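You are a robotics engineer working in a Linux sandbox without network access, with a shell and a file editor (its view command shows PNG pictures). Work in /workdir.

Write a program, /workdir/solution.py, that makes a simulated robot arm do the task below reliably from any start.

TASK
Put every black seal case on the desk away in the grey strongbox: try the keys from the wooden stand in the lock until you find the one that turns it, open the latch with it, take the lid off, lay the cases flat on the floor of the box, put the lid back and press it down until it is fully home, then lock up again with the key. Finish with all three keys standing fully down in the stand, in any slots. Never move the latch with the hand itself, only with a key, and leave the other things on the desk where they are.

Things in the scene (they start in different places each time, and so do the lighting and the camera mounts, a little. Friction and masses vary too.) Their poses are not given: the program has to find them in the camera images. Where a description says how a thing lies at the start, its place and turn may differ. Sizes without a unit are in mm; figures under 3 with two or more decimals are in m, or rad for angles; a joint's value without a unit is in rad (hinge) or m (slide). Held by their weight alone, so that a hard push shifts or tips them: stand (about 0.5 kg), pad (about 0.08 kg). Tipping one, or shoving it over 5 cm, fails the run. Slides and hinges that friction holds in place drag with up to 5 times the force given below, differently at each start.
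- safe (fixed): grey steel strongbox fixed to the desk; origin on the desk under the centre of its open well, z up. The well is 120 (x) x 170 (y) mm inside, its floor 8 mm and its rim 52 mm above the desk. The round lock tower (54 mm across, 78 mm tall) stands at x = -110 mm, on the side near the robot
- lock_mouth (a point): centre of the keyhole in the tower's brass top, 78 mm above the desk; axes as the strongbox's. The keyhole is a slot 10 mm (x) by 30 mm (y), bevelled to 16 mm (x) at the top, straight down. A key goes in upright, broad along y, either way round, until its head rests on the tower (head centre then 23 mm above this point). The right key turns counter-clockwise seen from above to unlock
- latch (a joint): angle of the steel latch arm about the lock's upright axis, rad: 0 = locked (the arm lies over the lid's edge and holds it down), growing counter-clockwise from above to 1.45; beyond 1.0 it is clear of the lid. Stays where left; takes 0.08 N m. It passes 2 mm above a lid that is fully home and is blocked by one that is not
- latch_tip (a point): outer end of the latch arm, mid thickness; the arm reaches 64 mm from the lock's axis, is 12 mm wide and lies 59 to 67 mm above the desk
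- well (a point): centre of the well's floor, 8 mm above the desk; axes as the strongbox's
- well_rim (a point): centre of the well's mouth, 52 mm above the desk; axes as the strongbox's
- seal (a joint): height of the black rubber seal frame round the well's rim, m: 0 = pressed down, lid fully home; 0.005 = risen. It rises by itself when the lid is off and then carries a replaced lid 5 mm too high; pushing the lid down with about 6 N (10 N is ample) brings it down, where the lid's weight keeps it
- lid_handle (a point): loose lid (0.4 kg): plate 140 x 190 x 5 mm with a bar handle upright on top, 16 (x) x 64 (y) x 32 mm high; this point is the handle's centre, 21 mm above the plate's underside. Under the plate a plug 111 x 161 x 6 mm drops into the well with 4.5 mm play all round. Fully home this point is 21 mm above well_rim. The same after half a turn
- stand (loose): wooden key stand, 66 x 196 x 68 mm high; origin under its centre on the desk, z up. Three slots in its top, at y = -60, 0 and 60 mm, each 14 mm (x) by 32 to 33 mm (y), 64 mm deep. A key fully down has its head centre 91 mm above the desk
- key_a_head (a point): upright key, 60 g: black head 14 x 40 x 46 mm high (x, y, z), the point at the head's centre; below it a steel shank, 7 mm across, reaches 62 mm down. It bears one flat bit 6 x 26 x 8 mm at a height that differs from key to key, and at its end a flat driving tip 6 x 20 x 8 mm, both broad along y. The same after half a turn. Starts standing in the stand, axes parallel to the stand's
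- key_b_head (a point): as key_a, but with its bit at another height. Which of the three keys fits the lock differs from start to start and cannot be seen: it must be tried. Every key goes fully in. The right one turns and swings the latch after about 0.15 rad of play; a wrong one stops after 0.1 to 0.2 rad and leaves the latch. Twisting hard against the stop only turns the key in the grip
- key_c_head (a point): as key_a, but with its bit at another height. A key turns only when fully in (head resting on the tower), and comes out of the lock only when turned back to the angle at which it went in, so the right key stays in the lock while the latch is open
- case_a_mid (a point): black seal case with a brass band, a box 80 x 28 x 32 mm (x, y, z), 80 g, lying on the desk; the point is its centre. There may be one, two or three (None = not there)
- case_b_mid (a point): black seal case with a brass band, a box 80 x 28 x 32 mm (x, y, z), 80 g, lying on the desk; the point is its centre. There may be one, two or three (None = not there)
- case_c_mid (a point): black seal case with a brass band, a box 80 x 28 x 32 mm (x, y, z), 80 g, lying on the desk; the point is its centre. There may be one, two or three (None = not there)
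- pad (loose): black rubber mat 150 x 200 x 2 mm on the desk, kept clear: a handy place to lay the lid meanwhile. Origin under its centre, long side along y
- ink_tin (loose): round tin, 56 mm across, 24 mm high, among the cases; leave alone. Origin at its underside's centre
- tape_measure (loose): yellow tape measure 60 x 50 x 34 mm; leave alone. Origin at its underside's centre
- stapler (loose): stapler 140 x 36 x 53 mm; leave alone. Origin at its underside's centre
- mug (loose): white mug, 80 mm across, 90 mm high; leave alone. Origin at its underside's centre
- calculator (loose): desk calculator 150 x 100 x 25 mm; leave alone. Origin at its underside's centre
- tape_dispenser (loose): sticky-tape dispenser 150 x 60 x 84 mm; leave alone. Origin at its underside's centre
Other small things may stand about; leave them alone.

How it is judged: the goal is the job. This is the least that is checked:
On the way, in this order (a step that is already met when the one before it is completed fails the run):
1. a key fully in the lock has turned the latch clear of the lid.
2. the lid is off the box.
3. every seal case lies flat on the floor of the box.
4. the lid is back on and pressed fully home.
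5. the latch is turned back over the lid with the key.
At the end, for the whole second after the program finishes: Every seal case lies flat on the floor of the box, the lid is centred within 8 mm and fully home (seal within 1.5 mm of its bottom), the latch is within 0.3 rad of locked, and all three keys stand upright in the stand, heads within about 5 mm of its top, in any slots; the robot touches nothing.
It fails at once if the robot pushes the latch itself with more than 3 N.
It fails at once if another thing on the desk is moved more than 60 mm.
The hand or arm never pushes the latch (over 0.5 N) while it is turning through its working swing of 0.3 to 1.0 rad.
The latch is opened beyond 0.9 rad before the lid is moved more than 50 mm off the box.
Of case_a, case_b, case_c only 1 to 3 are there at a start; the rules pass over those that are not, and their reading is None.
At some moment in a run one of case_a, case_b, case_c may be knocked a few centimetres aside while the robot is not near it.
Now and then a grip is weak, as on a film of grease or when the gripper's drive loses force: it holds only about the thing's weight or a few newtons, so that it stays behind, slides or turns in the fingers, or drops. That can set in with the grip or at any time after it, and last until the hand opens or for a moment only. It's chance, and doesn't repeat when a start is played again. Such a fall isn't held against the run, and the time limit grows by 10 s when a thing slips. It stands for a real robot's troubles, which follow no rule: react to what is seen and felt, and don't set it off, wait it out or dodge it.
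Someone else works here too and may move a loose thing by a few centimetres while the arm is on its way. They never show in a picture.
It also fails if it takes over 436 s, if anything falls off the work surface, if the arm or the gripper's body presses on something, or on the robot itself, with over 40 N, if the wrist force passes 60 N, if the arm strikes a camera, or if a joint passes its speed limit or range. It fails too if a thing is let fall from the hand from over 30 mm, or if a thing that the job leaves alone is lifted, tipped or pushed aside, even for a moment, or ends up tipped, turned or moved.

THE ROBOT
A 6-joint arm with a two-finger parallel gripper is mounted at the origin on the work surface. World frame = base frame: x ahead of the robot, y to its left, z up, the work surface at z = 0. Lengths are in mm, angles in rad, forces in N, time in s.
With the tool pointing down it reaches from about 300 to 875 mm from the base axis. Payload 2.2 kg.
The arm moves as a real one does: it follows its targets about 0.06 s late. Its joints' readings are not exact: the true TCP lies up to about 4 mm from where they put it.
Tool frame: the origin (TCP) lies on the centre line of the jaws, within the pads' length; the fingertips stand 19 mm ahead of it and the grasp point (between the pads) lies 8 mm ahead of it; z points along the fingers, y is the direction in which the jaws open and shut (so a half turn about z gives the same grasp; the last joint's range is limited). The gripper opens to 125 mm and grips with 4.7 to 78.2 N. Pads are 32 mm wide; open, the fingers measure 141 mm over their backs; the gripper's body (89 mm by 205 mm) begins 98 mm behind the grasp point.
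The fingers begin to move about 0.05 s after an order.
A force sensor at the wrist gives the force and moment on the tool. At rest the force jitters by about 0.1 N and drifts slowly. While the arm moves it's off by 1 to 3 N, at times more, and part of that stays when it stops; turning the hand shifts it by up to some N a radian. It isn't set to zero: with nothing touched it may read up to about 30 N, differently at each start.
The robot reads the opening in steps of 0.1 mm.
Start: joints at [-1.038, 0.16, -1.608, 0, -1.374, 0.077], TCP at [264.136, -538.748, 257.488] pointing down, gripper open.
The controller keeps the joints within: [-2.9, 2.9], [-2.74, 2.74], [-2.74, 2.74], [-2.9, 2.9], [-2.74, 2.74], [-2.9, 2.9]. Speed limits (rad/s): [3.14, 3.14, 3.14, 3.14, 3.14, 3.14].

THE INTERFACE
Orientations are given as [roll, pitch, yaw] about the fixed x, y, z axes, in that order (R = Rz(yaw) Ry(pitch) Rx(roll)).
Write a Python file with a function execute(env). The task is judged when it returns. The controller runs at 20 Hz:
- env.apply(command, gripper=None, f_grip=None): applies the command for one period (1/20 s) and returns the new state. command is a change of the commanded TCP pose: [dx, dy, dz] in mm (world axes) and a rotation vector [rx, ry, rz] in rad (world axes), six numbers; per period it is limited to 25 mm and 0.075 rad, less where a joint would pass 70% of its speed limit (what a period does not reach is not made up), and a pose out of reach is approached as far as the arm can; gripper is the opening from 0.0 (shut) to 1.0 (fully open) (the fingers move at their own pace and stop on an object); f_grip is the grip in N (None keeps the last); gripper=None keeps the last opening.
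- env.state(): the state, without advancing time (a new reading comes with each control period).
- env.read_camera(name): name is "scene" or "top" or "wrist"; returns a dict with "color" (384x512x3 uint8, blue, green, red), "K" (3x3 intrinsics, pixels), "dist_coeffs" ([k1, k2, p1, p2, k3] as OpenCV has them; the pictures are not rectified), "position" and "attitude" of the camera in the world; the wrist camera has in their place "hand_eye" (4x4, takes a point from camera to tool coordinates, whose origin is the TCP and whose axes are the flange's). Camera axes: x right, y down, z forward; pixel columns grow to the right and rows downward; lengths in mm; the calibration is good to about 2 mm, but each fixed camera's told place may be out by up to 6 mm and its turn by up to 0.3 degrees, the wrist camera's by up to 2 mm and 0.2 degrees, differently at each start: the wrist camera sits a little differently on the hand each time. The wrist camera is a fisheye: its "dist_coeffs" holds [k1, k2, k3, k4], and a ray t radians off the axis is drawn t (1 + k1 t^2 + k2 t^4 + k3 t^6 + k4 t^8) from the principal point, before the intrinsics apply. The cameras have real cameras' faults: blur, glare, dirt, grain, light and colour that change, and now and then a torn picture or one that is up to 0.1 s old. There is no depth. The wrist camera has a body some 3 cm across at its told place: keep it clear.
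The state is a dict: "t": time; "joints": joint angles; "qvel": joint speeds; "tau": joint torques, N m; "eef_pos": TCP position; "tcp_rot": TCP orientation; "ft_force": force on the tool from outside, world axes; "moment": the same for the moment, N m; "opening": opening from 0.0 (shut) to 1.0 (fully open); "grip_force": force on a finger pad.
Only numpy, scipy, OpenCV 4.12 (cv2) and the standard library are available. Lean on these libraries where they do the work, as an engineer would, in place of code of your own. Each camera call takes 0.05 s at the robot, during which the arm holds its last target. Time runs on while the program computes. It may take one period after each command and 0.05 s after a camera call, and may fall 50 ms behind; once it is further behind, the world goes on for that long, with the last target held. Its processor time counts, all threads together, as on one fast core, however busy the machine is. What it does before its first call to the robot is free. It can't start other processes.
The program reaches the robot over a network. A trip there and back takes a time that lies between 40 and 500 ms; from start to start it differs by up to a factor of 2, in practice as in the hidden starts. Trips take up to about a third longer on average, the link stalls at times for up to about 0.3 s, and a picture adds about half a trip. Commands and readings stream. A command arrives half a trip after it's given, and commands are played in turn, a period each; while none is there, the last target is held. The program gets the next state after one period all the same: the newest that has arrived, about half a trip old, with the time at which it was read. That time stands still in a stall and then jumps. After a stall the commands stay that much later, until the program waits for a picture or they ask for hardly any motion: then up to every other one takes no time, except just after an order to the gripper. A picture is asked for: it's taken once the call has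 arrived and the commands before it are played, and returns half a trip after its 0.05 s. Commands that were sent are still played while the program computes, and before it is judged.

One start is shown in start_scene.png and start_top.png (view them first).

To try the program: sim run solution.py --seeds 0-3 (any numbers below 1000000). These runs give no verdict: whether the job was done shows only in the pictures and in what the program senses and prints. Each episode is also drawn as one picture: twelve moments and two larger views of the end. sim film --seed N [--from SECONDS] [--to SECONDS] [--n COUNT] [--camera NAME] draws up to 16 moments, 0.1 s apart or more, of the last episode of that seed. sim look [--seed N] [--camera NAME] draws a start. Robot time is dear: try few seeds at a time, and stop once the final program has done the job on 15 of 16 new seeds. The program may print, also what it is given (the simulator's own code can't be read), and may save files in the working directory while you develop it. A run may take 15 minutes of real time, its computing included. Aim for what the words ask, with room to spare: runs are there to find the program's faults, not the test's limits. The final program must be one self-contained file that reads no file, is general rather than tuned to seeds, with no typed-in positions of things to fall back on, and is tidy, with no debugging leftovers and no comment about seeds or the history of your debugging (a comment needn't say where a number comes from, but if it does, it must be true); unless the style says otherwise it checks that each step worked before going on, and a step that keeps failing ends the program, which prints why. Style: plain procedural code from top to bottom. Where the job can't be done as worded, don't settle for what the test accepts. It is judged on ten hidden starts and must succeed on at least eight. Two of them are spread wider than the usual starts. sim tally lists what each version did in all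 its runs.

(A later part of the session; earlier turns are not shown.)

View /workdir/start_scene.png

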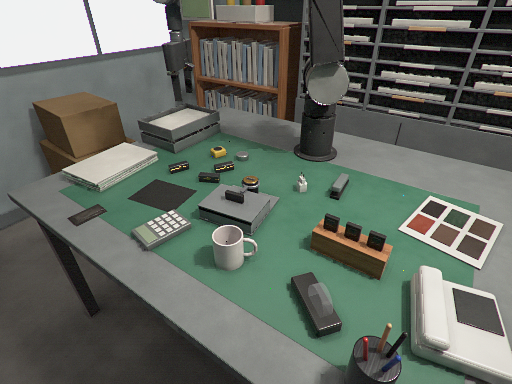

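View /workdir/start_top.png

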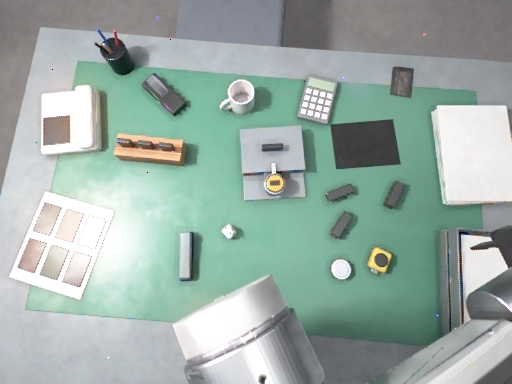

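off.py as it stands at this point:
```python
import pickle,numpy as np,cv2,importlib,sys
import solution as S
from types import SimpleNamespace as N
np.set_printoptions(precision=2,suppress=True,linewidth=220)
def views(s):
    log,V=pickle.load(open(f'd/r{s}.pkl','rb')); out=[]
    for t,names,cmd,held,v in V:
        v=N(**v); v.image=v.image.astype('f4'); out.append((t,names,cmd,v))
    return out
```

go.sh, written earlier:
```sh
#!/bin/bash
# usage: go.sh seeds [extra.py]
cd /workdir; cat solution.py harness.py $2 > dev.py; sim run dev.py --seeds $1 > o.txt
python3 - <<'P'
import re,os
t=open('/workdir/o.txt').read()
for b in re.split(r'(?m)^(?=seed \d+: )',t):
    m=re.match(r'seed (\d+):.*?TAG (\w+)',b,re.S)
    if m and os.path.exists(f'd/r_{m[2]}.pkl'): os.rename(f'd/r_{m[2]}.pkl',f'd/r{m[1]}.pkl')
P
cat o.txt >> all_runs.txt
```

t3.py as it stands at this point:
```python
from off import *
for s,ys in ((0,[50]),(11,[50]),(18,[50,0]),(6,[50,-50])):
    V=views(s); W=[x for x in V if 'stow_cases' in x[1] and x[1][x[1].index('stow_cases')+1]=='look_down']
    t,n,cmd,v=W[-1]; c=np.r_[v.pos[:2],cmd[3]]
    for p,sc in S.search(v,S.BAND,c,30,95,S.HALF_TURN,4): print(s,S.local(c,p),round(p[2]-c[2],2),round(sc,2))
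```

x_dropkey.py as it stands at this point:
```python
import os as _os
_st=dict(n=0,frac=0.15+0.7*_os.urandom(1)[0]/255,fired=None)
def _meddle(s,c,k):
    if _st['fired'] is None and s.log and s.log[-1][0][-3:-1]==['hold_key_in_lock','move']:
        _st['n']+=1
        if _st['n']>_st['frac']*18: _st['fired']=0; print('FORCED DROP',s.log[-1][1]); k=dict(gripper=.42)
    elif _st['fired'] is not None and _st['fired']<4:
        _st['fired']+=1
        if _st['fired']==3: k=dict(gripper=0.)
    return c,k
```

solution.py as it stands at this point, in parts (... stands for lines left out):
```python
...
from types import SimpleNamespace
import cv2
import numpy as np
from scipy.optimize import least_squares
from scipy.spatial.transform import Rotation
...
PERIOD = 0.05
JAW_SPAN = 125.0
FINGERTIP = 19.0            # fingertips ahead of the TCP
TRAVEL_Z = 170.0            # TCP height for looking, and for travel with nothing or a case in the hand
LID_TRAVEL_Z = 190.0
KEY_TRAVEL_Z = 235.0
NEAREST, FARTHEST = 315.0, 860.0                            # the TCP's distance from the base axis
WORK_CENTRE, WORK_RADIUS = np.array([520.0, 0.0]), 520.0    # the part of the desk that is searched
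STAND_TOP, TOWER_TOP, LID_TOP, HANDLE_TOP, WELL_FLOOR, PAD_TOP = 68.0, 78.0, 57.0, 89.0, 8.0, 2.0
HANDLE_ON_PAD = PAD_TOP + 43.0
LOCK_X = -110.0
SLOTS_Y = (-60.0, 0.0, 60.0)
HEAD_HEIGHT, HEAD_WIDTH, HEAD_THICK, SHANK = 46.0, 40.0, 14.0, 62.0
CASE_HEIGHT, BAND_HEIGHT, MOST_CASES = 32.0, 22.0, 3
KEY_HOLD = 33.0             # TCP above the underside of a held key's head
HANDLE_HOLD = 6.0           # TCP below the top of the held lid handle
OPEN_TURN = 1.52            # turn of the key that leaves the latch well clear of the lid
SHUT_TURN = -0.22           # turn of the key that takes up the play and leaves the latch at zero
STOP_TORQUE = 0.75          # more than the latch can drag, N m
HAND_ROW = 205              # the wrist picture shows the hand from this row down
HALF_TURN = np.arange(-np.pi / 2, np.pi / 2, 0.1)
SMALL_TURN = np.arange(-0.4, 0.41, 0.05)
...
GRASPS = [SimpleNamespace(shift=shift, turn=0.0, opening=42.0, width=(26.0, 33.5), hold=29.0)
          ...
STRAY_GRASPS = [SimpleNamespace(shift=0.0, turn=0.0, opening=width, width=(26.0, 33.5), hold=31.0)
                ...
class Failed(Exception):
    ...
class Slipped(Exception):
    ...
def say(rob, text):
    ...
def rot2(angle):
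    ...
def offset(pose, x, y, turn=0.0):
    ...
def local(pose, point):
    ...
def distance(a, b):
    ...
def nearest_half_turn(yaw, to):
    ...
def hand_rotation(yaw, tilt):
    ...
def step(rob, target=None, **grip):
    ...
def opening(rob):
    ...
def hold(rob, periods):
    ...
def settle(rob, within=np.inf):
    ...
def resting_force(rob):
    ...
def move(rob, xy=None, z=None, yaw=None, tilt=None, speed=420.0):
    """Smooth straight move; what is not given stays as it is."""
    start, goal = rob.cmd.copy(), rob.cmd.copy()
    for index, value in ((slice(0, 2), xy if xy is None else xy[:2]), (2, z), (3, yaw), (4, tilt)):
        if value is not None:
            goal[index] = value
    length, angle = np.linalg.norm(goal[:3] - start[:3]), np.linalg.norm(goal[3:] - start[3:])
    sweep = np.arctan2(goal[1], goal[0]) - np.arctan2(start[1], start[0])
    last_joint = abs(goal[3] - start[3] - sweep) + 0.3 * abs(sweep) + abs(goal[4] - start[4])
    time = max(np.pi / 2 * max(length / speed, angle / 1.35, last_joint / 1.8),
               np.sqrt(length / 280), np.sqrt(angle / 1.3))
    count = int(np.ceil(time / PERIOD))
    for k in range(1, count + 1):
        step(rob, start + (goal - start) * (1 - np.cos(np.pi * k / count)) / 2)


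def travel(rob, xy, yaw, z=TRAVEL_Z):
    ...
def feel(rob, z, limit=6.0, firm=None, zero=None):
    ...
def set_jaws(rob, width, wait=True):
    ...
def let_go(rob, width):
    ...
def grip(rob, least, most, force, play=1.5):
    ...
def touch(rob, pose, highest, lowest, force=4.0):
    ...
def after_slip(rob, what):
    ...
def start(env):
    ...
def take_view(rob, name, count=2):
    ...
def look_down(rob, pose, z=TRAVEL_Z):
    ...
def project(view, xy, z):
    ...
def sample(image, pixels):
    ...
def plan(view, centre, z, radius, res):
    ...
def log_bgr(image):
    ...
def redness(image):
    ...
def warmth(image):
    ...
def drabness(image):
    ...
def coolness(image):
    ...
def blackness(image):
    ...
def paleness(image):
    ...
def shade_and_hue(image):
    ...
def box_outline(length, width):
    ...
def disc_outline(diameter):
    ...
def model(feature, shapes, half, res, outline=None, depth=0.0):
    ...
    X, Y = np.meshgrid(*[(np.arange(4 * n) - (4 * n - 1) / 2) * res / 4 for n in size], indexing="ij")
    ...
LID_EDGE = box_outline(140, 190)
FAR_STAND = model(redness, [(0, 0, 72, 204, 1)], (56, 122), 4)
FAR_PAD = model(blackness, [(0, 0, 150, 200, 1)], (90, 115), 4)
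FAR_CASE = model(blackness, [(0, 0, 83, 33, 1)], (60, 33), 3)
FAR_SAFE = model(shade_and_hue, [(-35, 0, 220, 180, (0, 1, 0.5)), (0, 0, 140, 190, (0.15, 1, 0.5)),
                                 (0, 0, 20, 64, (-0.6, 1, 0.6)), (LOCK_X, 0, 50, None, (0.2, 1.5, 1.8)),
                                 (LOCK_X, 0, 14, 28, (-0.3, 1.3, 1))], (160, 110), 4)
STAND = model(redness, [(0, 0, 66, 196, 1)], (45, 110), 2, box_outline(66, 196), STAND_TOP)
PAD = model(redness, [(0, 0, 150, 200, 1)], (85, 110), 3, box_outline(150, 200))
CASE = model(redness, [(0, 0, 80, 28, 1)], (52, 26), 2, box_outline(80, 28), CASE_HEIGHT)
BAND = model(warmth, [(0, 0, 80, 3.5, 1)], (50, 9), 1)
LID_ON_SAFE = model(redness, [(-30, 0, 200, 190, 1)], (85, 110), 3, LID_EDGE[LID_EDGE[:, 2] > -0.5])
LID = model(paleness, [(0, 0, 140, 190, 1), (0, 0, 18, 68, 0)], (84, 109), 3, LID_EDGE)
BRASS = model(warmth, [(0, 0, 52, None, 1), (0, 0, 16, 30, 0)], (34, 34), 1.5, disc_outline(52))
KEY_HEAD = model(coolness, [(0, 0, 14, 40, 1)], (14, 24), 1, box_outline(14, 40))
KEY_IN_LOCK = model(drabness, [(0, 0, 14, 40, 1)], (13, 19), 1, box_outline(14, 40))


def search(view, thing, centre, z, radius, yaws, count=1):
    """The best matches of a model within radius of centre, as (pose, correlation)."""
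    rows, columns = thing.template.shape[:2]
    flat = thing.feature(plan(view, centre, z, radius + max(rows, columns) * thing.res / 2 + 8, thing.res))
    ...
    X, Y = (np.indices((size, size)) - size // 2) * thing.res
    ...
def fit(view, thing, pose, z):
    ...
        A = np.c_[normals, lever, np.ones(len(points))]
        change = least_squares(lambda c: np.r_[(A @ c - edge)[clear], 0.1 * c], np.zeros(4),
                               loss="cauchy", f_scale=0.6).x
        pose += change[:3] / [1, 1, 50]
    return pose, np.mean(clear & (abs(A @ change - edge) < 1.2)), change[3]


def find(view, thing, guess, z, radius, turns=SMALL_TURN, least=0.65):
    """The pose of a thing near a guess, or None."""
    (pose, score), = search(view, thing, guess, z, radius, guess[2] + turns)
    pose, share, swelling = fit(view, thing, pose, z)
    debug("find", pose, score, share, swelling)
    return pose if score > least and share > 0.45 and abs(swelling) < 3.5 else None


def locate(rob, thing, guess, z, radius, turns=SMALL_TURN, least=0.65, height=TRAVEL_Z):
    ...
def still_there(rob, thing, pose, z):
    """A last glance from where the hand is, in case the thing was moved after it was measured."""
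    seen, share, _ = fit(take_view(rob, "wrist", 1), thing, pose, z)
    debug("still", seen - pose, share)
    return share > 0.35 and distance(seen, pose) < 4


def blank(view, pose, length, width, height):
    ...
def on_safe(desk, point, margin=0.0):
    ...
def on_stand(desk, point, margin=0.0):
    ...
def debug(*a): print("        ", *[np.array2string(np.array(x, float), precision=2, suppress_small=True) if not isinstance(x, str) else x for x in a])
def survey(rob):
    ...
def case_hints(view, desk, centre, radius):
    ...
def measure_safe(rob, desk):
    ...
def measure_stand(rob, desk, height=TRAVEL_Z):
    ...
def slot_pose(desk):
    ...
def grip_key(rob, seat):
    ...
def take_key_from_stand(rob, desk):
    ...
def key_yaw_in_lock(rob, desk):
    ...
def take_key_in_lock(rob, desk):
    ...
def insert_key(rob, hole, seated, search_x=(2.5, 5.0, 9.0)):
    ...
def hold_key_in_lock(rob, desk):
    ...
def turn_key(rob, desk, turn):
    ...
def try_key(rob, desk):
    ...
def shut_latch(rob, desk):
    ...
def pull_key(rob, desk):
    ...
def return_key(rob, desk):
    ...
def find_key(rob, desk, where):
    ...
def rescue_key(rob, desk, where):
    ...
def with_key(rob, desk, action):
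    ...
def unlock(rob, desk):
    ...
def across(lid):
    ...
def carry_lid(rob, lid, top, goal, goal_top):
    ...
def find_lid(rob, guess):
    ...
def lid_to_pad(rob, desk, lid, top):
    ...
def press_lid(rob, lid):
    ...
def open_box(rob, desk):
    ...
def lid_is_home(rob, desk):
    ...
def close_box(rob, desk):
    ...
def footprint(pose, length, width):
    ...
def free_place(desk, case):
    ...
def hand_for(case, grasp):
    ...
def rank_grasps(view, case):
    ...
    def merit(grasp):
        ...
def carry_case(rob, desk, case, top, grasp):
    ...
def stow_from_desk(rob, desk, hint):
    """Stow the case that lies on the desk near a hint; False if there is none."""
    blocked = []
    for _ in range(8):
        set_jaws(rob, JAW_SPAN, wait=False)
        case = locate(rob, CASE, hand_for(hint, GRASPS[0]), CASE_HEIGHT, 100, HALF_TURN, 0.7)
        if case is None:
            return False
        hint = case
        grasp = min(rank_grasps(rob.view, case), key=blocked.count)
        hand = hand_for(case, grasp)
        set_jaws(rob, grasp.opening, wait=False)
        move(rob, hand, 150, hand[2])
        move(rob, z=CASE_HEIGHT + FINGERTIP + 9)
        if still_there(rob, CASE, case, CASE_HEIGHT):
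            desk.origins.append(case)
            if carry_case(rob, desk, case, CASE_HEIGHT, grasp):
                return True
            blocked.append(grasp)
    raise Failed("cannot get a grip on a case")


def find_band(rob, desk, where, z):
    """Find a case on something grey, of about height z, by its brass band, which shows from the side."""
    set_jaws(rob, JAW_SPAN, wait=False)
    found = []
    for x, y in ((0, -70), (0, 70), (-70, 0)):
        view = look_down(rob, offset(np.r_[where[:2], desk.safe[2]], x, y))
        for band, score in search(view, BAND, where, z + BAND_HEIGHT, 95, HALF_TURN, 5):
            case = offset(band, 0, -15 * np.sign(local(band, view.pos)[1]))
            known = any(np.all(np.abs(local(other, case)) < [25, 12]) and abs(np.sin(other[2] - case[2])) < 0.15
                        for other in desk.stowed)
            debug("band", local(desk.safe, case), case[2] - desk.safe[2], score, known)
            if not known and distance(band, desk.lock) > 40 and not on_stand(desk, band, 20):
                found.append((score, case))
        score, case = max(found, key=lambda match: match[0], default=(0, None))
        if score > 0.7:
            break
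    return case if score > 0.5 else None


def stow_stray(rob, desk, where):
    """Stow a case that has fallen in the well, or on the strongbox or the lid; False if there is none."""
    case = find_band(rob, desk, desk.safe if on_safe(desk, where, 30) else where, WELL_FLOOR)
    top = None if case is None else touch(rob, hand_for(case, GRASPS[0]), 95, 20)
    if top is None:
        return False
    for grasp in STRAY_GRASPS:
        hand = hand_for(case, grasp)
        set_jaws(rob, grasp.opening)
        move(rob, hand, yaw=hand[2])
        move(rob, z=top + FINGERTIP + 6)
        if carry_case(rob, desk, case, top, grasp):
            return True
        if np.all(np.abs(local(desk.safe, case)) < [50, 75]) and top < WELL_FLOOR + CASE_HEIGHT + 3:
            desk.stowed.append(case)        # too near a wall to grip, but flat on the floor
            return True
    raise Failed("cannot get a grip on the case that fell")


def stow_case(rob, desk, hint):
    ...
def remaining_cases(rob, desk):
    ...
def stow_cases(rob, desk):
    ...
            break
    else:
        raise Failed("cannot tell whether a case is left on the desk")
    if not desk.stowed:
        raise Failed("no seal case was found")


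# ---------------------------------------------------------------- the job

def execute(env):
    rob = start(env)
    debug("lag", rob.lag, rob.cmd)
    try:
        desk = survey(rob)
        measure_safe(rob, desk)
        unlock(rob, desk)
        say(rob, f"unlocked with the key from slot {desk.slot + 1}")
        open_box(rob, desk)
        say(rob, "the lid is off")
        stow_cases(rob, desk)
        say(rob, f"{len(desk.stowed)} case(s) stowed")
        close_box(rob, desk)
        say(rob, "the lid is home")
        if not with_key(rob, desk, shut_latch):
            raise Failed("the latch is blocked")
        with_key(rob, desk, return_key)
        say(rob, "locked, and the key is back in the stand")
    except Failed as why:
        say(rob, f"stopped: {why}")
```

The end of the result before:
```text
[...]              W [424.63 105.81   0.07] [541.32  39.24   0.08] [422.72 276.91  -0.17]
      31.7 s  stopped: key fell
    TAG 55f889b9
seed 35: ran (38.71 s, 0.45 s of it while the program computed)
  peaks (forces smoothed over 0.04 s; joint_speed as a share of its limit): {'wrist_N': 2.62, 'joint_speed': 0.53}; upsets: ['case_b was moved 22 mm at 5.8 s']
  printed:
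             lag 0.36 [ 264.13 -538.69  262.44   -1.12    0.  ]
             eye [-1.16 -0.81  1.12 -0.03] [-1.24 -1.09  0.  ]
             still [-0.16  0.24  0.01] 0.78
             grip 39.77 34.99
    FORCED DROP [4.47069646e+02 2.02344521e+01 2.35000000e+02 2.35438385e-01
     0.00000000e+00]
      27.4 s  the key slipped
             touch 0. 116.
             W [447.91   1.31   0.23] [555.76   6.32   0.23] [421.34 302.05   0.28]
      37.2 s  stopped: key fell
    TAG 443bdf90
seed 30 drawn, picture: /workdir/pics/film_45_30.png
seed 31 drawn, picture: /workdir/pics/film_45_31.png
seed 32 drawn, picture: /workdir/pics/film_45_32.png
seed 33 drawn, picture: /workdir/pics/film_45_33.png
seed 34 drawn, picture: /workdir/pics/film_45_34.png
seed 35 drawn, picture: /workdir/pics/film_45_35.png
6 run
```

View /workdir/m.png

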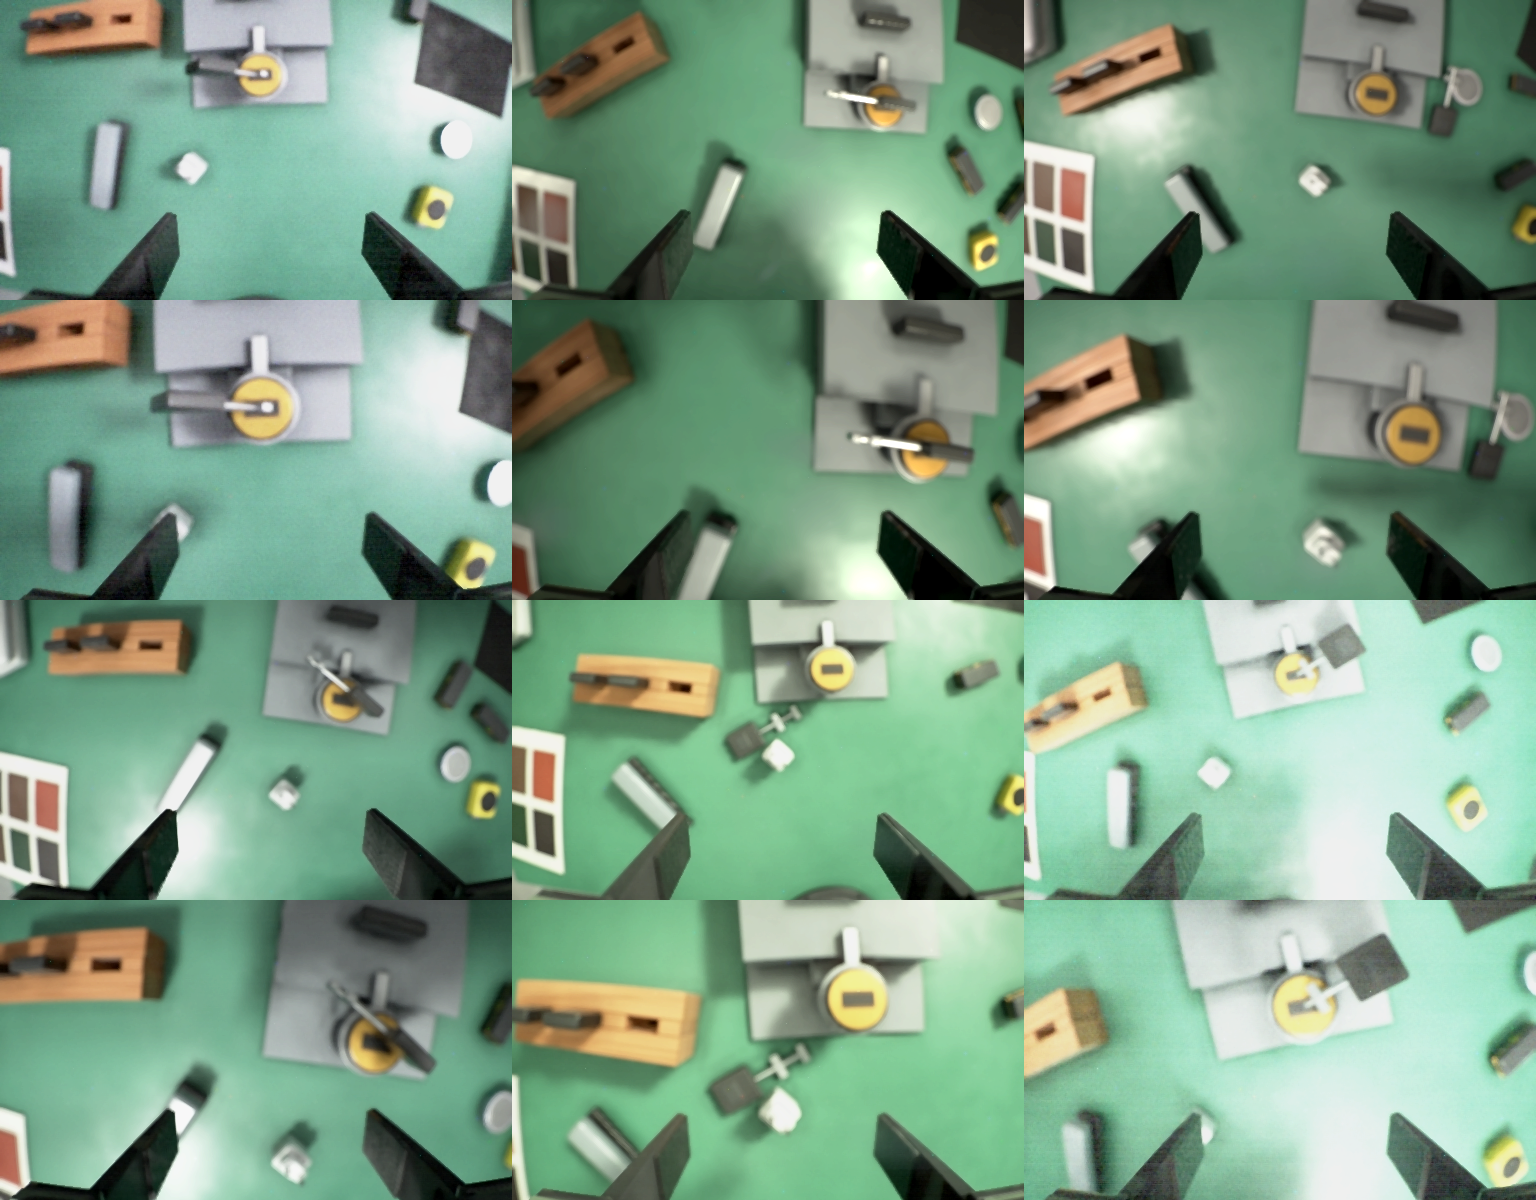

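```bash
cd /workdir; cat > t4.py <<'E'
from off import *
def feat(im):
    b,g,r=S.log_bgr(im); return np.dstack([1.5*(r-g),-g])
M=S.model(feat,[(-31,0,46,40,(1,1)),(23,0,62,7,(1,-.2)),(50,0,8,20,(1,-.2))],(64,29),2)
H=S.model(S.redness,[(0,0,46,40,1)],(30,27),2,S.box_outline(46,40),14)
for s in range(30,36):
    V=views(s)
    for t,n,cmd,v in V[-2:]:
        c=np.r_[v.pos[0]+40,v.pos[1],0]
        m=S.search(v,M,c,12,190,np.arange(-np.pi,np.pi,.08),3)
        print(s,[(p.round(1).tolist(),round(float(sc),2)) for p,sc in m],S.fit(v,H,S.offset(m[0][0],-31,0),14))
E
python3 t4.py; sed -n '/^def measure_stand/,/^# -----.*the lid/p' solution.py
```

```text
30 [([403.6, 139.4, -2.7], 0.62), ([395.6, 47.4, 3.0], 0.6), ([415.6, 75.4, 1.8], 0.59)] (array([435.2 , 156.84,  -2.9 ]), np.float64(0.17857142857142858), np.float64(0.3821920602249566))
30 [([409.7, 75.5, 2.0], 0.56), ([395.7, 37.5, -2.9], 0.56), ([409.7, 135.5, -2.5], 0.55)] (array([420.66,  43.01,   1.74]), np.float64(0.44642857142857145), np.float64(-1.619255833563516))
31 [([598.0, -1.7, 1.6], 0.55), ([568.0, -57.7, -3.0], 0.52), ([550.0, 258.3, -1.2], 0.52)] (array([598.26, -32.38,   1.58]), np.float64(0.0), np.float64(0.0))
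31 [([519.8, 273.7, -2.7], 0.58), ([477.8, 17.7, 2.3], 0.56), ([599.8, -2.3, 1.6], 0.56)] (array([548.08, 290.22,  -2.75]), np.float64(0.5), np.float64(-1.05823184733014))
32 [([576.3, 38.1, 1.3], 0.56), ([544.3, 24.1, 2.7], 0.53), ([496.3, 232.1, -1.3], 0.51)] (array([573.31,   5.44,   1.33]), np.float64(0.05357142857142857), np.float64(-1.1672949176892997))
32 [([530.2, 261.9, -0.4], 0.58), ([580.2, 33.9, 1.3], 0.57), ([500.2, 241.9, -1.3], 0.56)] (array([498.36, 279.14,  -0.54]), np.float64(0.23214285714285715), np.float64(-0.7775463690135164))
33 [([584.3, 40.0, 1.4], 0.55), ([376.3, 168.0, -2.3], 0.55), ([552.3, -34.0, -2.7], 0.53)] (array([579.21,   7.05,   1.24]), np.float64(0.05357142857142857), np.float64(0.5804836943851931))
33 [([420.2, 9.6, 2.4], 0.62), ([460.2, -40.4, -1.0], 0.59), ([416.2, -24.4, -2.7], 0.59)] (array([441.73,  -9.51,   2.34]), np.float64(0.4642857142857143), np.float64(0.8253709560389803))
34 [([317.6, 166.0, 2.1], 0.8), ([301.6, 136.0, -3.1], 0.7), ([363.6, 142.0, 0.1], 0.69)] (array([334.45, 137.93,   2.08]), np.float64(0.7857142857142857), np.float64(-1.1788170526824542))
34 [([307.4, 149.7, 2.9], 0.73), ([333.4, 171.7, 1.7], 0.71), ([365.4, 143.7, 0.1], 0.69)] (array([336.31, 139.82,   2.54]), np.float64(0.48214285714285715), np.float64(0.8946750380495332))
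35 [([513.5, -112.0, -1.1], 0.64), ([467.5, -96.0, -2.5], 0.63), ([575.5, 50.0, 1.7], 0.56)] (array([497.44, -86.65,  -1.06]), np.float64(0.375), np.float64(1.3594872326415046))
35 [([475.1, -124.0, -2.4], 0.67), ([517.1, -126.0, -1.1], 0.65), ([525.1, -86.0, 0.5], 0.61)] (array([ 494.77, -104.82,   -2.61]), np.float64(0.6428571428571429), np.float64(-0.20316678748566672))
def measure_stand(rob, desk, height=TRAVEL_Z):
    """Measure the stand from above the slot in use; returns the view."""
    for _ in range(4):
        view = look_down(rob, slot_pose(desk), height)
        stand = find(view, STAND, desk.stand, STAND_TOP, 80)
        if stand is not None:
            desk.stand = stand
            if distance(slot_pose(desk), view.pos) < 12:
                return view
    raise Failed("the wrist camera does not show the key stand")


# ---------------------------------------------------------------- keys
# desk.slot is the slot of the key in use; desk.key_in says where that key is: "stand" or "lock".

def slot_pose(desk):
    return offset(desk.stand, 0, SLOTS_Y[desk.slot])


def grip_key(rob, seat):
    """Grip, across its width, the head of the key under the hand, which stands on a seat of that height."""
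    top = seat + HEAD_HEIGHT + FINGERTIP
    move(rob, z=top + 5)
    if not feel(rob, top - 7):
        move(rob, z=seat + KEY_HOLD)
        if grip(rob, HEAD_WIDTH - 1.5, HEAD_WIDTH + 0.6, 35.0, play=0.55):
            return True
    let_go(rob, HEAD_WIDTH + 9)
    return False


def take_key_from_stand(rob, desk):
    set_jaws(rob, HEAD_WIDTH + 9, wait=False)
    for _ in range(5):
        key = find(measure_stand(rob, desk), KEY_HEAD, slot_pose(desk), STAND_TOP + HEAD_HEIGHT, 8, least=0.5)
        if key is None:
            continue
        move(rob, key, STAND_TOP + HEAD_HEIGHT + FINGERTIP + 12, key[2])
        if still_there(rob, STAND, desk.stand, STAND_TOP) and grip_key(rob, STAND_TOP):
            move(rob, z=KEY_TRAVEL_Z, speed=170)
            return
    raise Failed(f"cannot grip the key in slot {desk.slot + 1}")


def key_yaw_in_lock(rob, desk):
    """Look at the head of the key in the lock; returns its yaw."""
    top = TOWER_TOP + HEAD_HEIGHT
    view = look_down(rob, np.r_[desk.lock[:2], desk.key_yaw])
    (key, score), = search(view, KEY_IN_LOCK, desk.lock, top, 4, desk.lock[2] + np.arange(-0.7, 2.3, 0.05))
    fitted, share, _ = fit(view, KEY_IN_LOCK, key, top)
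    debug("key in lock", key[2] - desk.key_yaw, fitted - desk.lock, score, share)
    return fitted[2] if abs(fitted[2] - key[2]) < 0.1 else key[2]


def take_key_in_lock(rob, desk):
    """Grip the key in the lock, whose yaw has been seen."""
    set_jaws(rob, HEAD_WIDTH + 14, wait=False)
    for _ in range(4):
        travel(rob, desk.lock, desk.key_yaw)
        if grip_key(rob, TOWER_TOP):
            feel(rob, TOWER_TOP + KEY_HOLD - 8, 4.0, firm=np.inf)
            return
        desk.key_yaw = key_yaw_in_lock(rob, desk)
    raise Failed("cannot grip the key in the lock")


def insert_key(rob, hole, seated, search_x=(2.5, 5.0, 9.0)):
    """Lower the held key, from above a hole, until the TCP is at the height `seated`.

    If an edge catches the key, places round about are tried.  False if the key stays out.
    """
    move(rob, hole, seated + SHANK + 18, speed=170)
    zero = resting_force(rob)
    places = [(0, 0), (0, 1.5), (0, -1.5)]
    for k, x in enumerate(search_x):
        places += [(x, 0), (-x, 0), (0, 3 + 1.5 * k), (0, -3 - 1.5 * k)]
    deepest, tried, centre = np.inf, 0, hole
    for _ in range(len(places) + 4):
        at = offset(centre, *places[tried])
        move(rob, at)
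        met = feel(rob, seated - 7, 7.0, firm=seated + 1, zero=zero)
        height = rob.cmd[2] - seated
        debug("insert", places[tried], height, rob.state["ft_force"] - zero)
        if met and abs(height) < 4:
            return True
        centre, tried = (at, 1) if height < deepest - 8 else (centre, tried + 1)
        deepest = min(deepest, height)
        if not met or (height < 26 and tried >= 3):     # it is in the hole, but has moved in the fingers
            raise Slipped
        if tried == len(places):
            break
        move(rob, z=rob.cmd[2] + 2.5)
        settle(rob)
    return False


def hold_key_in_lock(rob, desk):
    """From wherever the key is, end up holding it fully down in the lock."""
    if desk.key_in == "stand":
        take_key_from_stand(rob, desk)
        move(rob, desk.lock, yaw=desk.lock[2])
        if not insert_key(rob, desk.lock, TOWER_TOP + KEY_HOLD):
            raise Failed("the key does not go into the lock")
        desk.key_in, desk.key_yaw = "lock", desk.lock[2]
    elif rob.held is None:
        take_key_in_lock(rob, desk)


def turn_key(rob, desk, turn):
    """Turn the key in the lock towards an angle, unless it meets a stop; returns the angle reached."""
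    hold_key_in_lock(rob, desk)
    goal, history = desk.lock[2] + turn, []
    way = np.sign(goal - rob.cmd[3])
    for _ in range(300):
        desk.key_yaw, torque = rob.state["tcp_rot"][2], -way * rob.state["moment"][2]
        history.append((desk.key_yaw, torque))
        # The sensor's zero wanders as the hand turns, so only a rise within the last stretch counts.
        rise = torque - min(t for yaw, t in history if way * (desk.key_yaw - yaw) < 0.35)
        if rise > STOP_TORQUE:
            debug("stop", desk.key_yaw - desk.lock[2], rise)
            move(rob, yaw=desk.key_yaw - way * 0.1)
            break
        if way * (goal - desk.key_yaw) < 0.02:
            debug("turned", max(t for y, t in history) - history[0][1])
            break
        lead = 0.11 if way > 0 and desk.key_yaw - desk.lock[2] < 0.35 else 0.18
        room = lead + 0.02 - way * (rob.cmd[3] - desk.key_yaw)
        step(rob, rob.cmd + [0, 0, 0, way * max(0.0, min(lead / rob.lag * PERIOD, room, way * (goal - rob.cmd[3]))), 0])
    return rob.cmd[3] - desk.lock[2]


def try_key(rob, desk):
    """True if the key opens the latch; it is then left in the lock, and is seen to stand turned."""
    for _ in range(3):
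        if turn_key(rob, desk, OPEN_TURN) < 0.7:
            return False
        let_go(rob, HEAD_WIDTH + 14)
        desk.key_yaw = key_yaw_in_lock(rob, desk)
        if desk.key_yaw - desk.lock[2] > OPEN_TURN - 0.18:
            return True
    raise Failed("the key turns, but does not open the latch fully")


def shut_latch(rob, desk):
    """True if the latch swings back over the lid; if it is blocked, it is opened again."""
    if turn_key(rob, desk, SHUT_TURN) < 0.2:
        return True
    try_key(rob, desk)
    return False


def pull_key(rob, desk):
    """Turn the key back to the angle at which it went in and draw it out of the lock."""
    hold_key_in_lock(rob, desk)
    seated = rob.cmd[2]
    for turn in (0.0, -0.08, 0.08, -0.16, 0.16):
        move(rob, z=seated, yaw=desk.lock[2] + turn)
        desk.key_yaw = rob.cmd[3]
        zero = resting_force(rob)
        if rob.state["grip_force"] < 17:
            raise Slipped
        if not feel(rob, seated + 14, 14.0, zero=zero):
            move(rob, z=KEY_TRAVEL_Z, speed=150)
            return
    raise Failed("the key does not come out of the lock")


def return_key(rob, desk):
    if desk.key_in == "stand":
        return
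    pull_key(rob, desk)
    for _ in range(4):
        measure_stand(rob, desk, KEY_TRAVEL_Z)
        move(rob, slot_pose(desk), yaw=desk.stand[2])
        if insert_key(rob, slot_pose(desk), STAND_TOP + KEY_HOLD):
            let_go(rob, HEAD_WIDTH + 9)
            desk.key_in = "stand"
            return
        move(rob, z=KEY_TRAVEL_Z, speed=150)
    raise Failed("cannot put the key back in the stand")


def find_key(rob, desk, where):
    """After a slip at `where`: feel for the key in the lock or its slot, or else pick it up from where it fell."""
    if distance(where, desk.lock) < 40:
        top = TOWER_TOP + HEAD_HEIGHT
        if touch(rob, np.r_[desk.lock[:2], desk.key_yaw], top + 25, top - 8, 7.0) is not None:
            desk.key_in, desk.key_yaw = "lock", key_yaw_in_lock(rob, desk)
            return
    if distance(where, slot_pose(desk)) < 40:
        top = STAND_TOP + HEAD_HEIGHT
        measure_stand(rob, desk)
        height = touch(rob, slot_pose(desk), top + 25, top - 8, 7.0)
        if height is not None:
            desk.key_in = "stand"
            if height > top + 4:
                hold_key_in_lock(rob, desk)
            return
    rescue_key(rob, desk, where)


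def rescue_key(rob, desk, where):
    set_jaws(rob, JAW_SPAN)
    debug("W", where, desk.safe, desk.stand)
    look_down(rob, np.r_[where[0]-40, where[1], 0], 300)
    look_down(rob, np.r_[where[:2], 0])
    raise Failed("key fell")


def with_key(rob, desk, action):
    """Do something with the key in use, starting it again whenever the key slips."""
    where = None
    for _ in range(6):
        try:
            if where is not None:
                find_key(rob, desk, where)
            return action(rob, desk)
        except Slipped:
            where = after_slip(rob, "the key")
    raise Failed("the key keeps slipping")


def unlock(rob, desk):
    desk.key_yaw = desk.lock[2]
    for desk.slot in (0, 1, 2, 0, 1, 2):
        desk.key_in = "stand"
        if with_key(rob, desk, try_key):
            return
        say(rob, f"the key from slot {desk.slot + 1} does not fit")
        with_key(rob, desk, return_key)
    raise Failed("no key turns the lock")


# ---------------------------------------------------------------- the lid
```

```bash
cd /workdir; cat > t4.py <<'E'
from off import *
H=S.model(S.blackness,[(0,0,47,41,1)],(33,30),2,S.box_outline(46,40),14)
def shank(v,key):
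    xy=np.array([[S.offset(key,x,y)[:2] for x in np.arange(27,82,2.)] for y in (-9,0,9)])
    l,c,r=S.sample(np.log(v.image+8),S.project(v,xy,9.))
    return np.percentile(np.minimum(np.linalg.norm(c-l,axis=1),np.linalg.norm(c-r,axis=1))*(np.sum((c-l)*(c-r),1)>0),40)
for s in range(30,36):
    V=views(s)
    for t,n,cmd,v in V[-2:]:
        c=np.r_[v.pos[0]+40,v.pos[1],0]; out=[]
        for p,sc in S.search(v,H,c,12,190,S.HALF_TURN,6):
            q,sh,sw=S.fit(v,H,p,14)
            k=max((S.offset(q,0,0,a+b) for a in np.arange(4)*np.pi/2 for b in np.arange(-.2,.21,.03)),key=lambda k:shank(v,k))
            out.append((k.round(1).tolist(),round(float(sc),2),round(float(sh),2),round(float(sw),1),round(float(shank(v,k)),2)))
        print(s,*sorted(out,key=lambda o:-o[1]*o[4])[:3])
E
python3 t4.py
```

```text
30 ([533.7, 143.3, 1.4], 0.66, 0.62, -2.2, 0.44) ([465.6, 79.5, -1.8], 0.57, 0.73, -2.0, 0.38) ([582.0, 26.6, 0.0], 0.69, 0.77, 1.1, 0.25)
30 ([534.4, 149.6, 1.4], 0.67, 0.43, 0.1, 0.39) ([422.5, 50.5, 5.0], 0.64, 0.59, 0.4, 0.34) ([469.1, 35.1, 1.4], 0.62, 0.66, -2.5, 0.35)
31 ([602.2, -32.5, 4.7], 0.67, 0.7, -2.0, 0.2) ([503.6, -9.8, 4.4], 0.65, 0.62, 1.9, 0.19) ([375.0, 180.7, 2.5], 0.59, 0.52, -2.1, 0.05)
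31 ([600.7, -34.8, -1.5], 0.67, 0.57, -2.0, 0.2) ([488.7, -13.6, -1.7], 0.66, 0.61, -1.0, 0.2) ([478.0, -60.5, 1.0], 0.61, 0.57, -2.2, 0.06)
32 ([314.0, 262.2, 3.6], 0.59, 0.5, -2.3, 1.06) ([569.6, 9.3, 4.5], 0.64, 0.64, -2.4, 0.08) ([455.1, -24.7, 1.4], 0.58, 0.43, 1.0, 0.05)
32 ([563.8, -40.1, 1.6], 0.66, 0.7, -2.5, 0.4) ([490.3, 274.9, 1.7], 0.76, 0.66, -0.6, 0.06) ([630.6, 6.8, -0.1], 0.52, 0.45, -1.1, 0.07)
33 ([464.7, -12.6, 1.2], 0.59, 0.48, 0.7, 0.14) ([536.2, 236.0, 1.4], 0.58, 0.55, -2.1, 0.07) ([576.0, -28.0, 1.6], 0.58, 0.8, -2.5, 0.06)
33 ([446.6, -12.5, 0.8], 0.69, 0.36, -0.8, 0.59) ([393.2, 197.5, 2.3], 0.79, 0.84, -2.3, 0.37) ([577.2, 8.6, 4.6], 0.75, 0.66, -2.5, 0.1)
34 ([333.0, 140.2, -1.0], 0.91, 0.79, 0.2, 0.32) ([409.2, 56.2, 0.2], 0.62, 0.45, -0.2, 0.17) ([457.8, 65.6, 1.4], 0.6, 0.71, -2.3, 0.08)
34 ([335.0, 140.2, -1.0], 0.9, 0.73, -0.6, 0.51) ([549.4, 153.9, 3.4], 0.63, 0.48, -2.3, 0.09) ([613.4, 155.7, 3.3], 0.62, 0.54, -1.9, 0.08)
35 ([586.9, 16.8, -0.1], 0.78, 0.73, 2.1, 0.1) ([497.2, -85.3, 2.2], 0.76, 1.0, 2.5, 0.1) ([615.5, 17.0, -0.1], 0.65, 0.54, 2.2, 0.1)
35 ([580.1, 29.3, 0.0], 0.68, 0.64, -2.2, 0.43) ([613.1, 29.8, 0.0], 0.55, 0.54, -2.1, 0.52) ([667.1, 31.1, 3.1], 0.55, 0.54, -1.7, 0.52)
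```

```bash
cd /workdir; python3 - <<'E'
exec(open('ed.py').read())
rep('''    length, angle = np.linalg.norm(goal[:3] - start[:3]), np.linalg.norm(goal[3:] - start[3:])
''','''    length, angle = np.linalg.norm(goal[:3] - start[:3]), np.linalg.norm((goal[3:] - start[3:]) * [1, 1.6])
''')
rep('''KEY_IN_LOCK = model''','''LYING_HEAD = model(blackness, [(0, 0, 47, 41, 1)], (33, 30), 2, box_outline(46, 40), HEAD_THICK)
KEY_IN_LOCK = model''')
rep('''def find(view''','''def ridge(view, feature, pose, span, flank, z):
    """How much a thin line along a pose's x axis, over the given span, stands out from both its flanks."""
    grid = np.dstack(np.meshgrid(np.arange(*span, 2.0), [-flank, 0, flank]))
    left, line, right = feature(sample(view.image, project(view, grid @ rot2(pose[2]).T + pose[:2], z)))
    return np.percentile(np.minimum(line - left, line - right), 40)


def find(view''')
rep('distance(seen, pose) < 4','distance(seen, pose) < 6')
rep('''    for _ in range(5):
        key = find(measure_stand''','''    for attempt in range(5):
        key = find(measure_stand''')
rep('''        if still_there(rob, STAND, desk.stand, STAND_TOP) and grip_key''','''        if (attempt > 1 or still_there(rob, STAND, desk.stand, STAND_TOP)) and grip_key''')
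rep('''    for _ in range(8):
        set_jaws(rob, JAW_SPAN, wait=False)
        case = locate''','''    for attempt in range(8):
        set_jaws(rob, JAW_SPAN, wait=False)
        case = locate''')
rep('        if still_there(rob, CASE,','        if attempt > 1 or still_there(rob, CASE,')
rep('''    for _ in range(4):
        measure_stand(rob, desk, KEY_TRAVEL_Z)
        move(rob, slot_pose(desk), yaw=desk.stand[2])
''','''    move(rob, slot_pose(desk), yaw=desk.stand[2])
    for attempt in range(3):
        if attempt > 0 or not still_there(rob, STAND, desk.stand, STAND_TOP):
            measure_stand(rob, desk, KEY_TRAVEL_Z)
            move(rob, slot_pose(desk), yaw=desk.stand[2])
''')
rep('def insert_key(rob, hole, seated, search_x=(2.5, 5.0, 9.0)):','def insert_key(rob, hole, seated):')
rep('enumerate(search_x)','enumerate((2.5, 5.0, 9.0))')
between('def rescue_key','def with_key','''def find_lying_key(rob, desk, where):
    """A key flat on the desk: the centre of its head, with the yaw along its shank."""
    set_jaws(rob, JAW_SPAN, wait=False)
    key = where
    for height, back, radius in ((330, 50, 270), (TRAVEL_Z, 0, 20)):
        view = look_down(rob, np.r_[key[0] - back, key[1], 0.0], height)
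        keys = []
        for head, score in search(view, LYING_HEAD, key, HEAD_THICK, radius, HALF_TURN, 8):
            head, _, swelling = fit(view, LYING_HEAD, head, HEAD_THICK)
            if score > 0.72 and abs(swelling) < 2 and not on_safe(desk, head) and not on_stand(desk, head):
                turns = np.add.outer(np.arange(4) * np.pi / 2, np.arange(-0.15, 0.16, 0.03)).ravel()
                shanks = [ridge(view, paleness, offset(head, 0, 0, turn), (27, 82), 9, 9.0) for turn in turns]
                debug("lying", head, score, swelling, max(shanks))
                if max(shanks) > 0.1:
                    keys.append((score, offset(head, 0, 0, turns[np.argmax(shanks)])))
        if not keys:
            raise Failed("the key fell, and does not lie flat on the desk where it could be picked up")
        key = max(keys, key=lambda match: match[0])[1]
    return key


def lay_key_on_pad(rob, desk, key):
    """Carry a lying key to the pad and leave it pointing away from the strongbox; returns its pose there."""
    hand = np.r_[key[:2], nearest_half_turn(key[2], 0.0)]
    top = touch(rob, hand, 45, 4)
    if top is None or top > 2 * HEAD_THICK:
        raise Failed("the fallen key is not where it was seen")
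    set_jaws(rob, HEAD_WIDTH + 12)
    if feel(rob, top - 11.5 + FINGERTIP, 4.0) or not grip(rob, HEAD_WIDTH - 1.5, HEAD_WIDTH + 1.5, 35.0):
        let_go(rob, HEAD_WIDTH + 12)
        raise Failed("cannot grip the fallen key")
    heading = np.arctan2(desk.pad[1], desk.pad[0]) + np.sign(desk.pad[1] - desk.safe[1]) * np.pi / 2
    laid = offset(np.r_[desk.pad[:2], heading], -30, 0)
    travel(rob, laid, (heading + hand[2] - key[2] + np.pi) % (2 * np.pi) - np.pi)
    move(rob, z=PAD_TOP + FINGERTIP + 22, speed=200)
    feel(rob, PAD_TOP + FINGERTIP - 4, 4.0, firm=np.inf)
    let_go(rob, HEAD_WIDTH + 12)
    return laid


def rescue_key(rob, desk, where):
    """Stand a fallen key in the lock.

    The hand grips it tilted an eighth of a turn one way, and so holds it upright when tilted the other way.
    That needs more room than there is among the things on the desk, so the key is taken to the pad first.
    """
    key = lay_key_on_pad(rob, desk, find_lying_key(rob, desk, where))
    behind = 8.0            # TCP behind the centre of the head, which keeps the fingers off the tower
    move(rob, offset(key, -behind, 0), yaw=key[2])
    move(rob, tilt=-np.pi / 4)
    move(rob, z=55, speed=200)
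    feel(rob, 18, 4.0, firm=np.inf)
    move(rob, z=rob.cmd[2] + 1.5)
    if not grip(rob, HEAD_WIDTH - 1.5, HEAD_WIDTH + 1.5, 50.0):
        raise Failed("cannot grip the key on the pad")
    beside = rob.cmd[2] - PAD_TOP - HEAD_THICK / 2
    debug("beside", beside)
    move(rob, z=KEY_TRAVEL_Z, speed=170)
    move(rob, tilt=0.0)
    hole = offset(desk.lock, beside, 0)
    move(rob, hole, yaw=hole[2])
    move(rob, tilt=np.pi / 4)
    if not insert_key(rob, hole, TOWER_TOP + HEAD_HEIGHT / 2 + behind):
        raise Failed("the fallen key does not go into the lock")
    let_go(rob, HEAD_WIDTH + 14)
    desk.key_in, desk.key_yaw = "lock", desk.lock[2]
    desk.key_yaw = key_yaw_in_lock(rob, desk)


''')
between('''        for band, score in search(view, BAND''','def stow_stray','''        for band, score in search(view, BAND, where, z + BAND_HEIGHT, 95, HALF_TURN, 8):
            case = offset(band, 0, -15 * np.sign(local(band, view.pos)[1]))
            known = any(np.all(np.abs(local(other, case)) < [35, 12]) and abs(np.sin(other[2] - case[2])) < 0.15
                        for other in desk.stowed)
            clear = ridge(view, warmth, band, (-36, 37), 5, z + BAND_HEIGHT)
            debug("band", local(desk.safe, case), case[2] - desk.safe[2], score, clear, known)
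            if clear > 0.03 and not known and distance(band, desk.lock) > 40 and not on_stand(desk, band, 20):
                found.append((score, case))
        score, case = max(found, key=lambda match: match[0], default=(0, None))
        if score > 0.7:
            break
    return case if score > 0.45 else None


''')
rep('''        if not with_key(rob, desk, shut_latch):
            raise Failed("the latch is blocked")
        with_key(rob, desk, return_key)
''','''        lock_up(rob, desk)
''')
rep('''# ---------------------------------------------------------------- the job
''','''# ---------------------------------------------------------------- the job

def lock_up(rob, desk):
    for _ in range(2):
        if with_key(rob, desk, shut_latch):
            with_key(rob, desk, return_key)
            return
        press_lid(rob, desk.safe)
    raise Failed("the latch is blocked")

''')
rep('''    raise Failed("the latch is blocked")

''','''    raise Failed("the latch is blocked")

''')
save()
E
cat > t3.py <<'E'
from off import *
for s in (0,11,18,6):
    V=views(s); W=[x for x in V if 'stow_cases' in x[1] and x[1][x[1].index('stow_cases')+1]=='look_down']
    t,n,cmd,v=W[-1]; c=np.r_[v.pos[:2],cmd[3]]
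    print(s,[(S.local(c,p).round().tolist(),round(float(sc),2),round(float(S.ridge(v,S.warmth,p,(-36,37),5,30.)),3)) for p,sc in S.search(v,S.BAND,c,30,95,S.HALF_TURN,5)])
E
python3 t3.py
cat > x_dropkey.py <<'E'
_st=dict(n=0,fired=None)
def _meddle(s,c,k):
    if _st['fired'] is None and s.log and s.log[-1][0][-3:-1]==['hold_key_in_lock','move']:
        _st['n']+=1
        if _st['n']>4: _st['fired']=0; print('FORCED DROP',s.log[-1][1]); k=dict(gripper=.42)
    elif _st['fired'] is not None and _st['fired']<4:
        _st['fired']+=1
        if _st['fired']==3: k=dict(gripper=0.)
    return c,k
def open_box(rob,desk): raise Failed("test over")
_ret=return_key
def return_key(rob,desk): _ret(rob,desk); raise Failed("test over")
E
./go.sh 31-34 x_dropkey.py; grep -vE "find|hints|survey" o.txt
```

```text
0 [([-2.0, 34.0], 0.75, 0.082), ([-71.0, 12.0], 0.62, 0.029), ([-71.0, -34.0], 0.56, 0.03), ([-71.0, 50.0], 0.56, 0.016), ([-3.0, 94.0], 0.53, 0.027)]
11 [([-3.0, 33.0], 0.72, 0.091), ([-71.0, 33.0], 0.59, 0.027), ([-71.0, -4.0], 0.49, 0.009), ([65.0, -43.0], 0.48, 0.037), ([65.0, 54.0], 0.48, 0.034)]
18 [([-25.0, 36.0], 0.62, 0.063), ([-1.0, -88.0], 0.52, 0.013), ([61.0, -44.0], 0.45, 0.012), ([9.0, 34.0], 0.43, 0.045), ([-17.0, 84.0], 0.42, 0.004)]
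6 [([0.0, -38.0], 0.68, 0.037), ([2.0, 35.0], 0.58, 0.036), ([68.0, -63.0], 0.42, 0.017), ([67.0, 53.0], 0.38, 0.008), ([68.0, -2.0], 0.37, 0.018)]
seed 31: ran (94.49 s, 0.57 s of it while the program computed)
  peaks (forces smoothed over 0.04 s; joint_speed as a share of its limit): {'wrist_N': 25.53, 'joint_speed': 0.51}; upsets: ['case_a was moved 18 mm at 5.5 s', 'case_c knocked at 39.2 s']
  printed:
             lag 0.3 [ 264.14 -538.7   262.44   -1.12    0.  ]
             eye [ 1.14 -2.94  2.84  2.07] [ 1.17 -2.57  0.  ]
             still [-0.62 -0.66 -0.  ] 0.84
             grip 39.77 35.
    FORCED DROP [5.47225010e+02 2.93876326e+02 2.35000000e+02 3.67623160e-01
     0.00000000e+00]
      26.0 s  the key slipped
             touch 0. 106.
             lying [482.49 134.63   1.46] 0.94 -0.54 0.87
             lying [432.74 257.76   1.23] 0.75 1.4 0.
             lying [375.13 192.26  -0.64] 0.73 1.75 -0.01
             lying [482.29 138.     1.44] 0.96 0.45 0.77
             touch 1. 14.69
             grip 40.03 2.66
      44.5 s  the grip is weak; gripping again
             grip 39.77 35.
             grip 39.38 49.95
             beside 21.3
             insert [0. 0.] 4.41 [ 0.8  2.1 12.1]
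             insert [0.  1.5] 4.38 [ 1.3   0.61 12.8 ]
             insert [ 0.  -1.5] 4.5 [-0.14  2.35  9.65]
      75.5 s  the key slipped
             touch 1. 124.69
             key in lock 0. [ 0.9  -1.67 -0.  ] 0.94 0.97
             grip 39.77 35.
             turned 0.67
             key in lock -0.05 [ 0.57 -0.09  1.47] 0.77 0.65
      93.0 s  unlocked with the key from slot 1
      93.0 s  stopped: test over
    TAG 4dd34e39
seed 32: ran (36.5 s, 0.62 s of it while the program computed)
  peaks (forces smoothed over 0.04 s; joint_speed as a share of its limit): {'wrist_N': 9.66, 'joint_speed': 0.52}; upsets: ['case_b knocked at 25.4 s']
  printed:
             lag 0.44 [ 264.13 -538.7   262.48   -1.12    0.  ]
             eye [ 0.41 -1.03  0.45  1.08] [-0.11 -0.26  0.  ]
             still [-1.93  1.55  0.01] 0.79
             grip 39.77 34.98
    FORCED DROP [4.88380012e+02 2.89804373e+02 2.35000000e+02 2.13661298e-01
     0.00000000e+00]
      31.4 s  the key slipped
      34.9 s  stopped: the key fell, and does not lie flat on the desk where it could be picked up
    TAG 3a80cc0c
seed 33: ran (31.22 s, 0.59 s of it while the program computed)
  peaks (forces smoothed over 0.04 s; joint_speed as a share of its limit): {'wrist_N': 9.77, 'joint_speed': 0.52}; upsets: ['case_a was moved 18 mm at 6.4 s']
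  printed:
             lag 0.36 [ 264.13 -538.7   262.44   -1.12    0.  ]
             eye [ 1.88 -1.64  1.15  2.79] [ 2.26 -0.2   0.  ]
             still [-0.6   0.93 -0.  ] 0.75
             grip 39.77 34.97
    FORCED DROP [ 5.16533674e+02  2.44027465e+02  2.35000000e+02 -7.58193309e-02
      0.00000000e+00]
      26.9 s  the key slipped
      29.7 s  stopped: the key fell, and does not lie flat on the desk where it could be picked up
    TAG fc28926f
seed 34: ran (30.82 s, 0.6 s of it while the program computed)
  peaks (forces smoothed over 0.04 s; joint_speed as a share of its limit): {'wrist_N': 7.69, 'joint_speed': 0.53}
  printed:
             lag 0.33 [ 264.13 -538.7   262.44   -1.12    0.  ]
             eye [-0.87 -0.43  0.13 -0.31] [-1.06 -0.47  0.  ]
             still [-0.31  1.09  0.  ] 0.89
             grip 39.9 24.88
    FORCED DROP [ 4.14805192e+02  1.94164358e+02  2.35000000e+02 -1.34192481e-01
      0.00000000e+00]
      26.5 s  the key slipped
      29.3 s  stopped: the key fell, and does not lie flat on the desk where it could be picked up
    TAG 3aefa19c
seed 31 drawn, picture: /workdir/pics/film_49_31.png
seed 32 drawn, picture: /workdir/pics/film_49_32.png
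seed 33 drawn, picture: /workdir/pics/film_49_33.png
seed 34 drawn, picture: /workdir/pics/film_49_34.png
4 run
```

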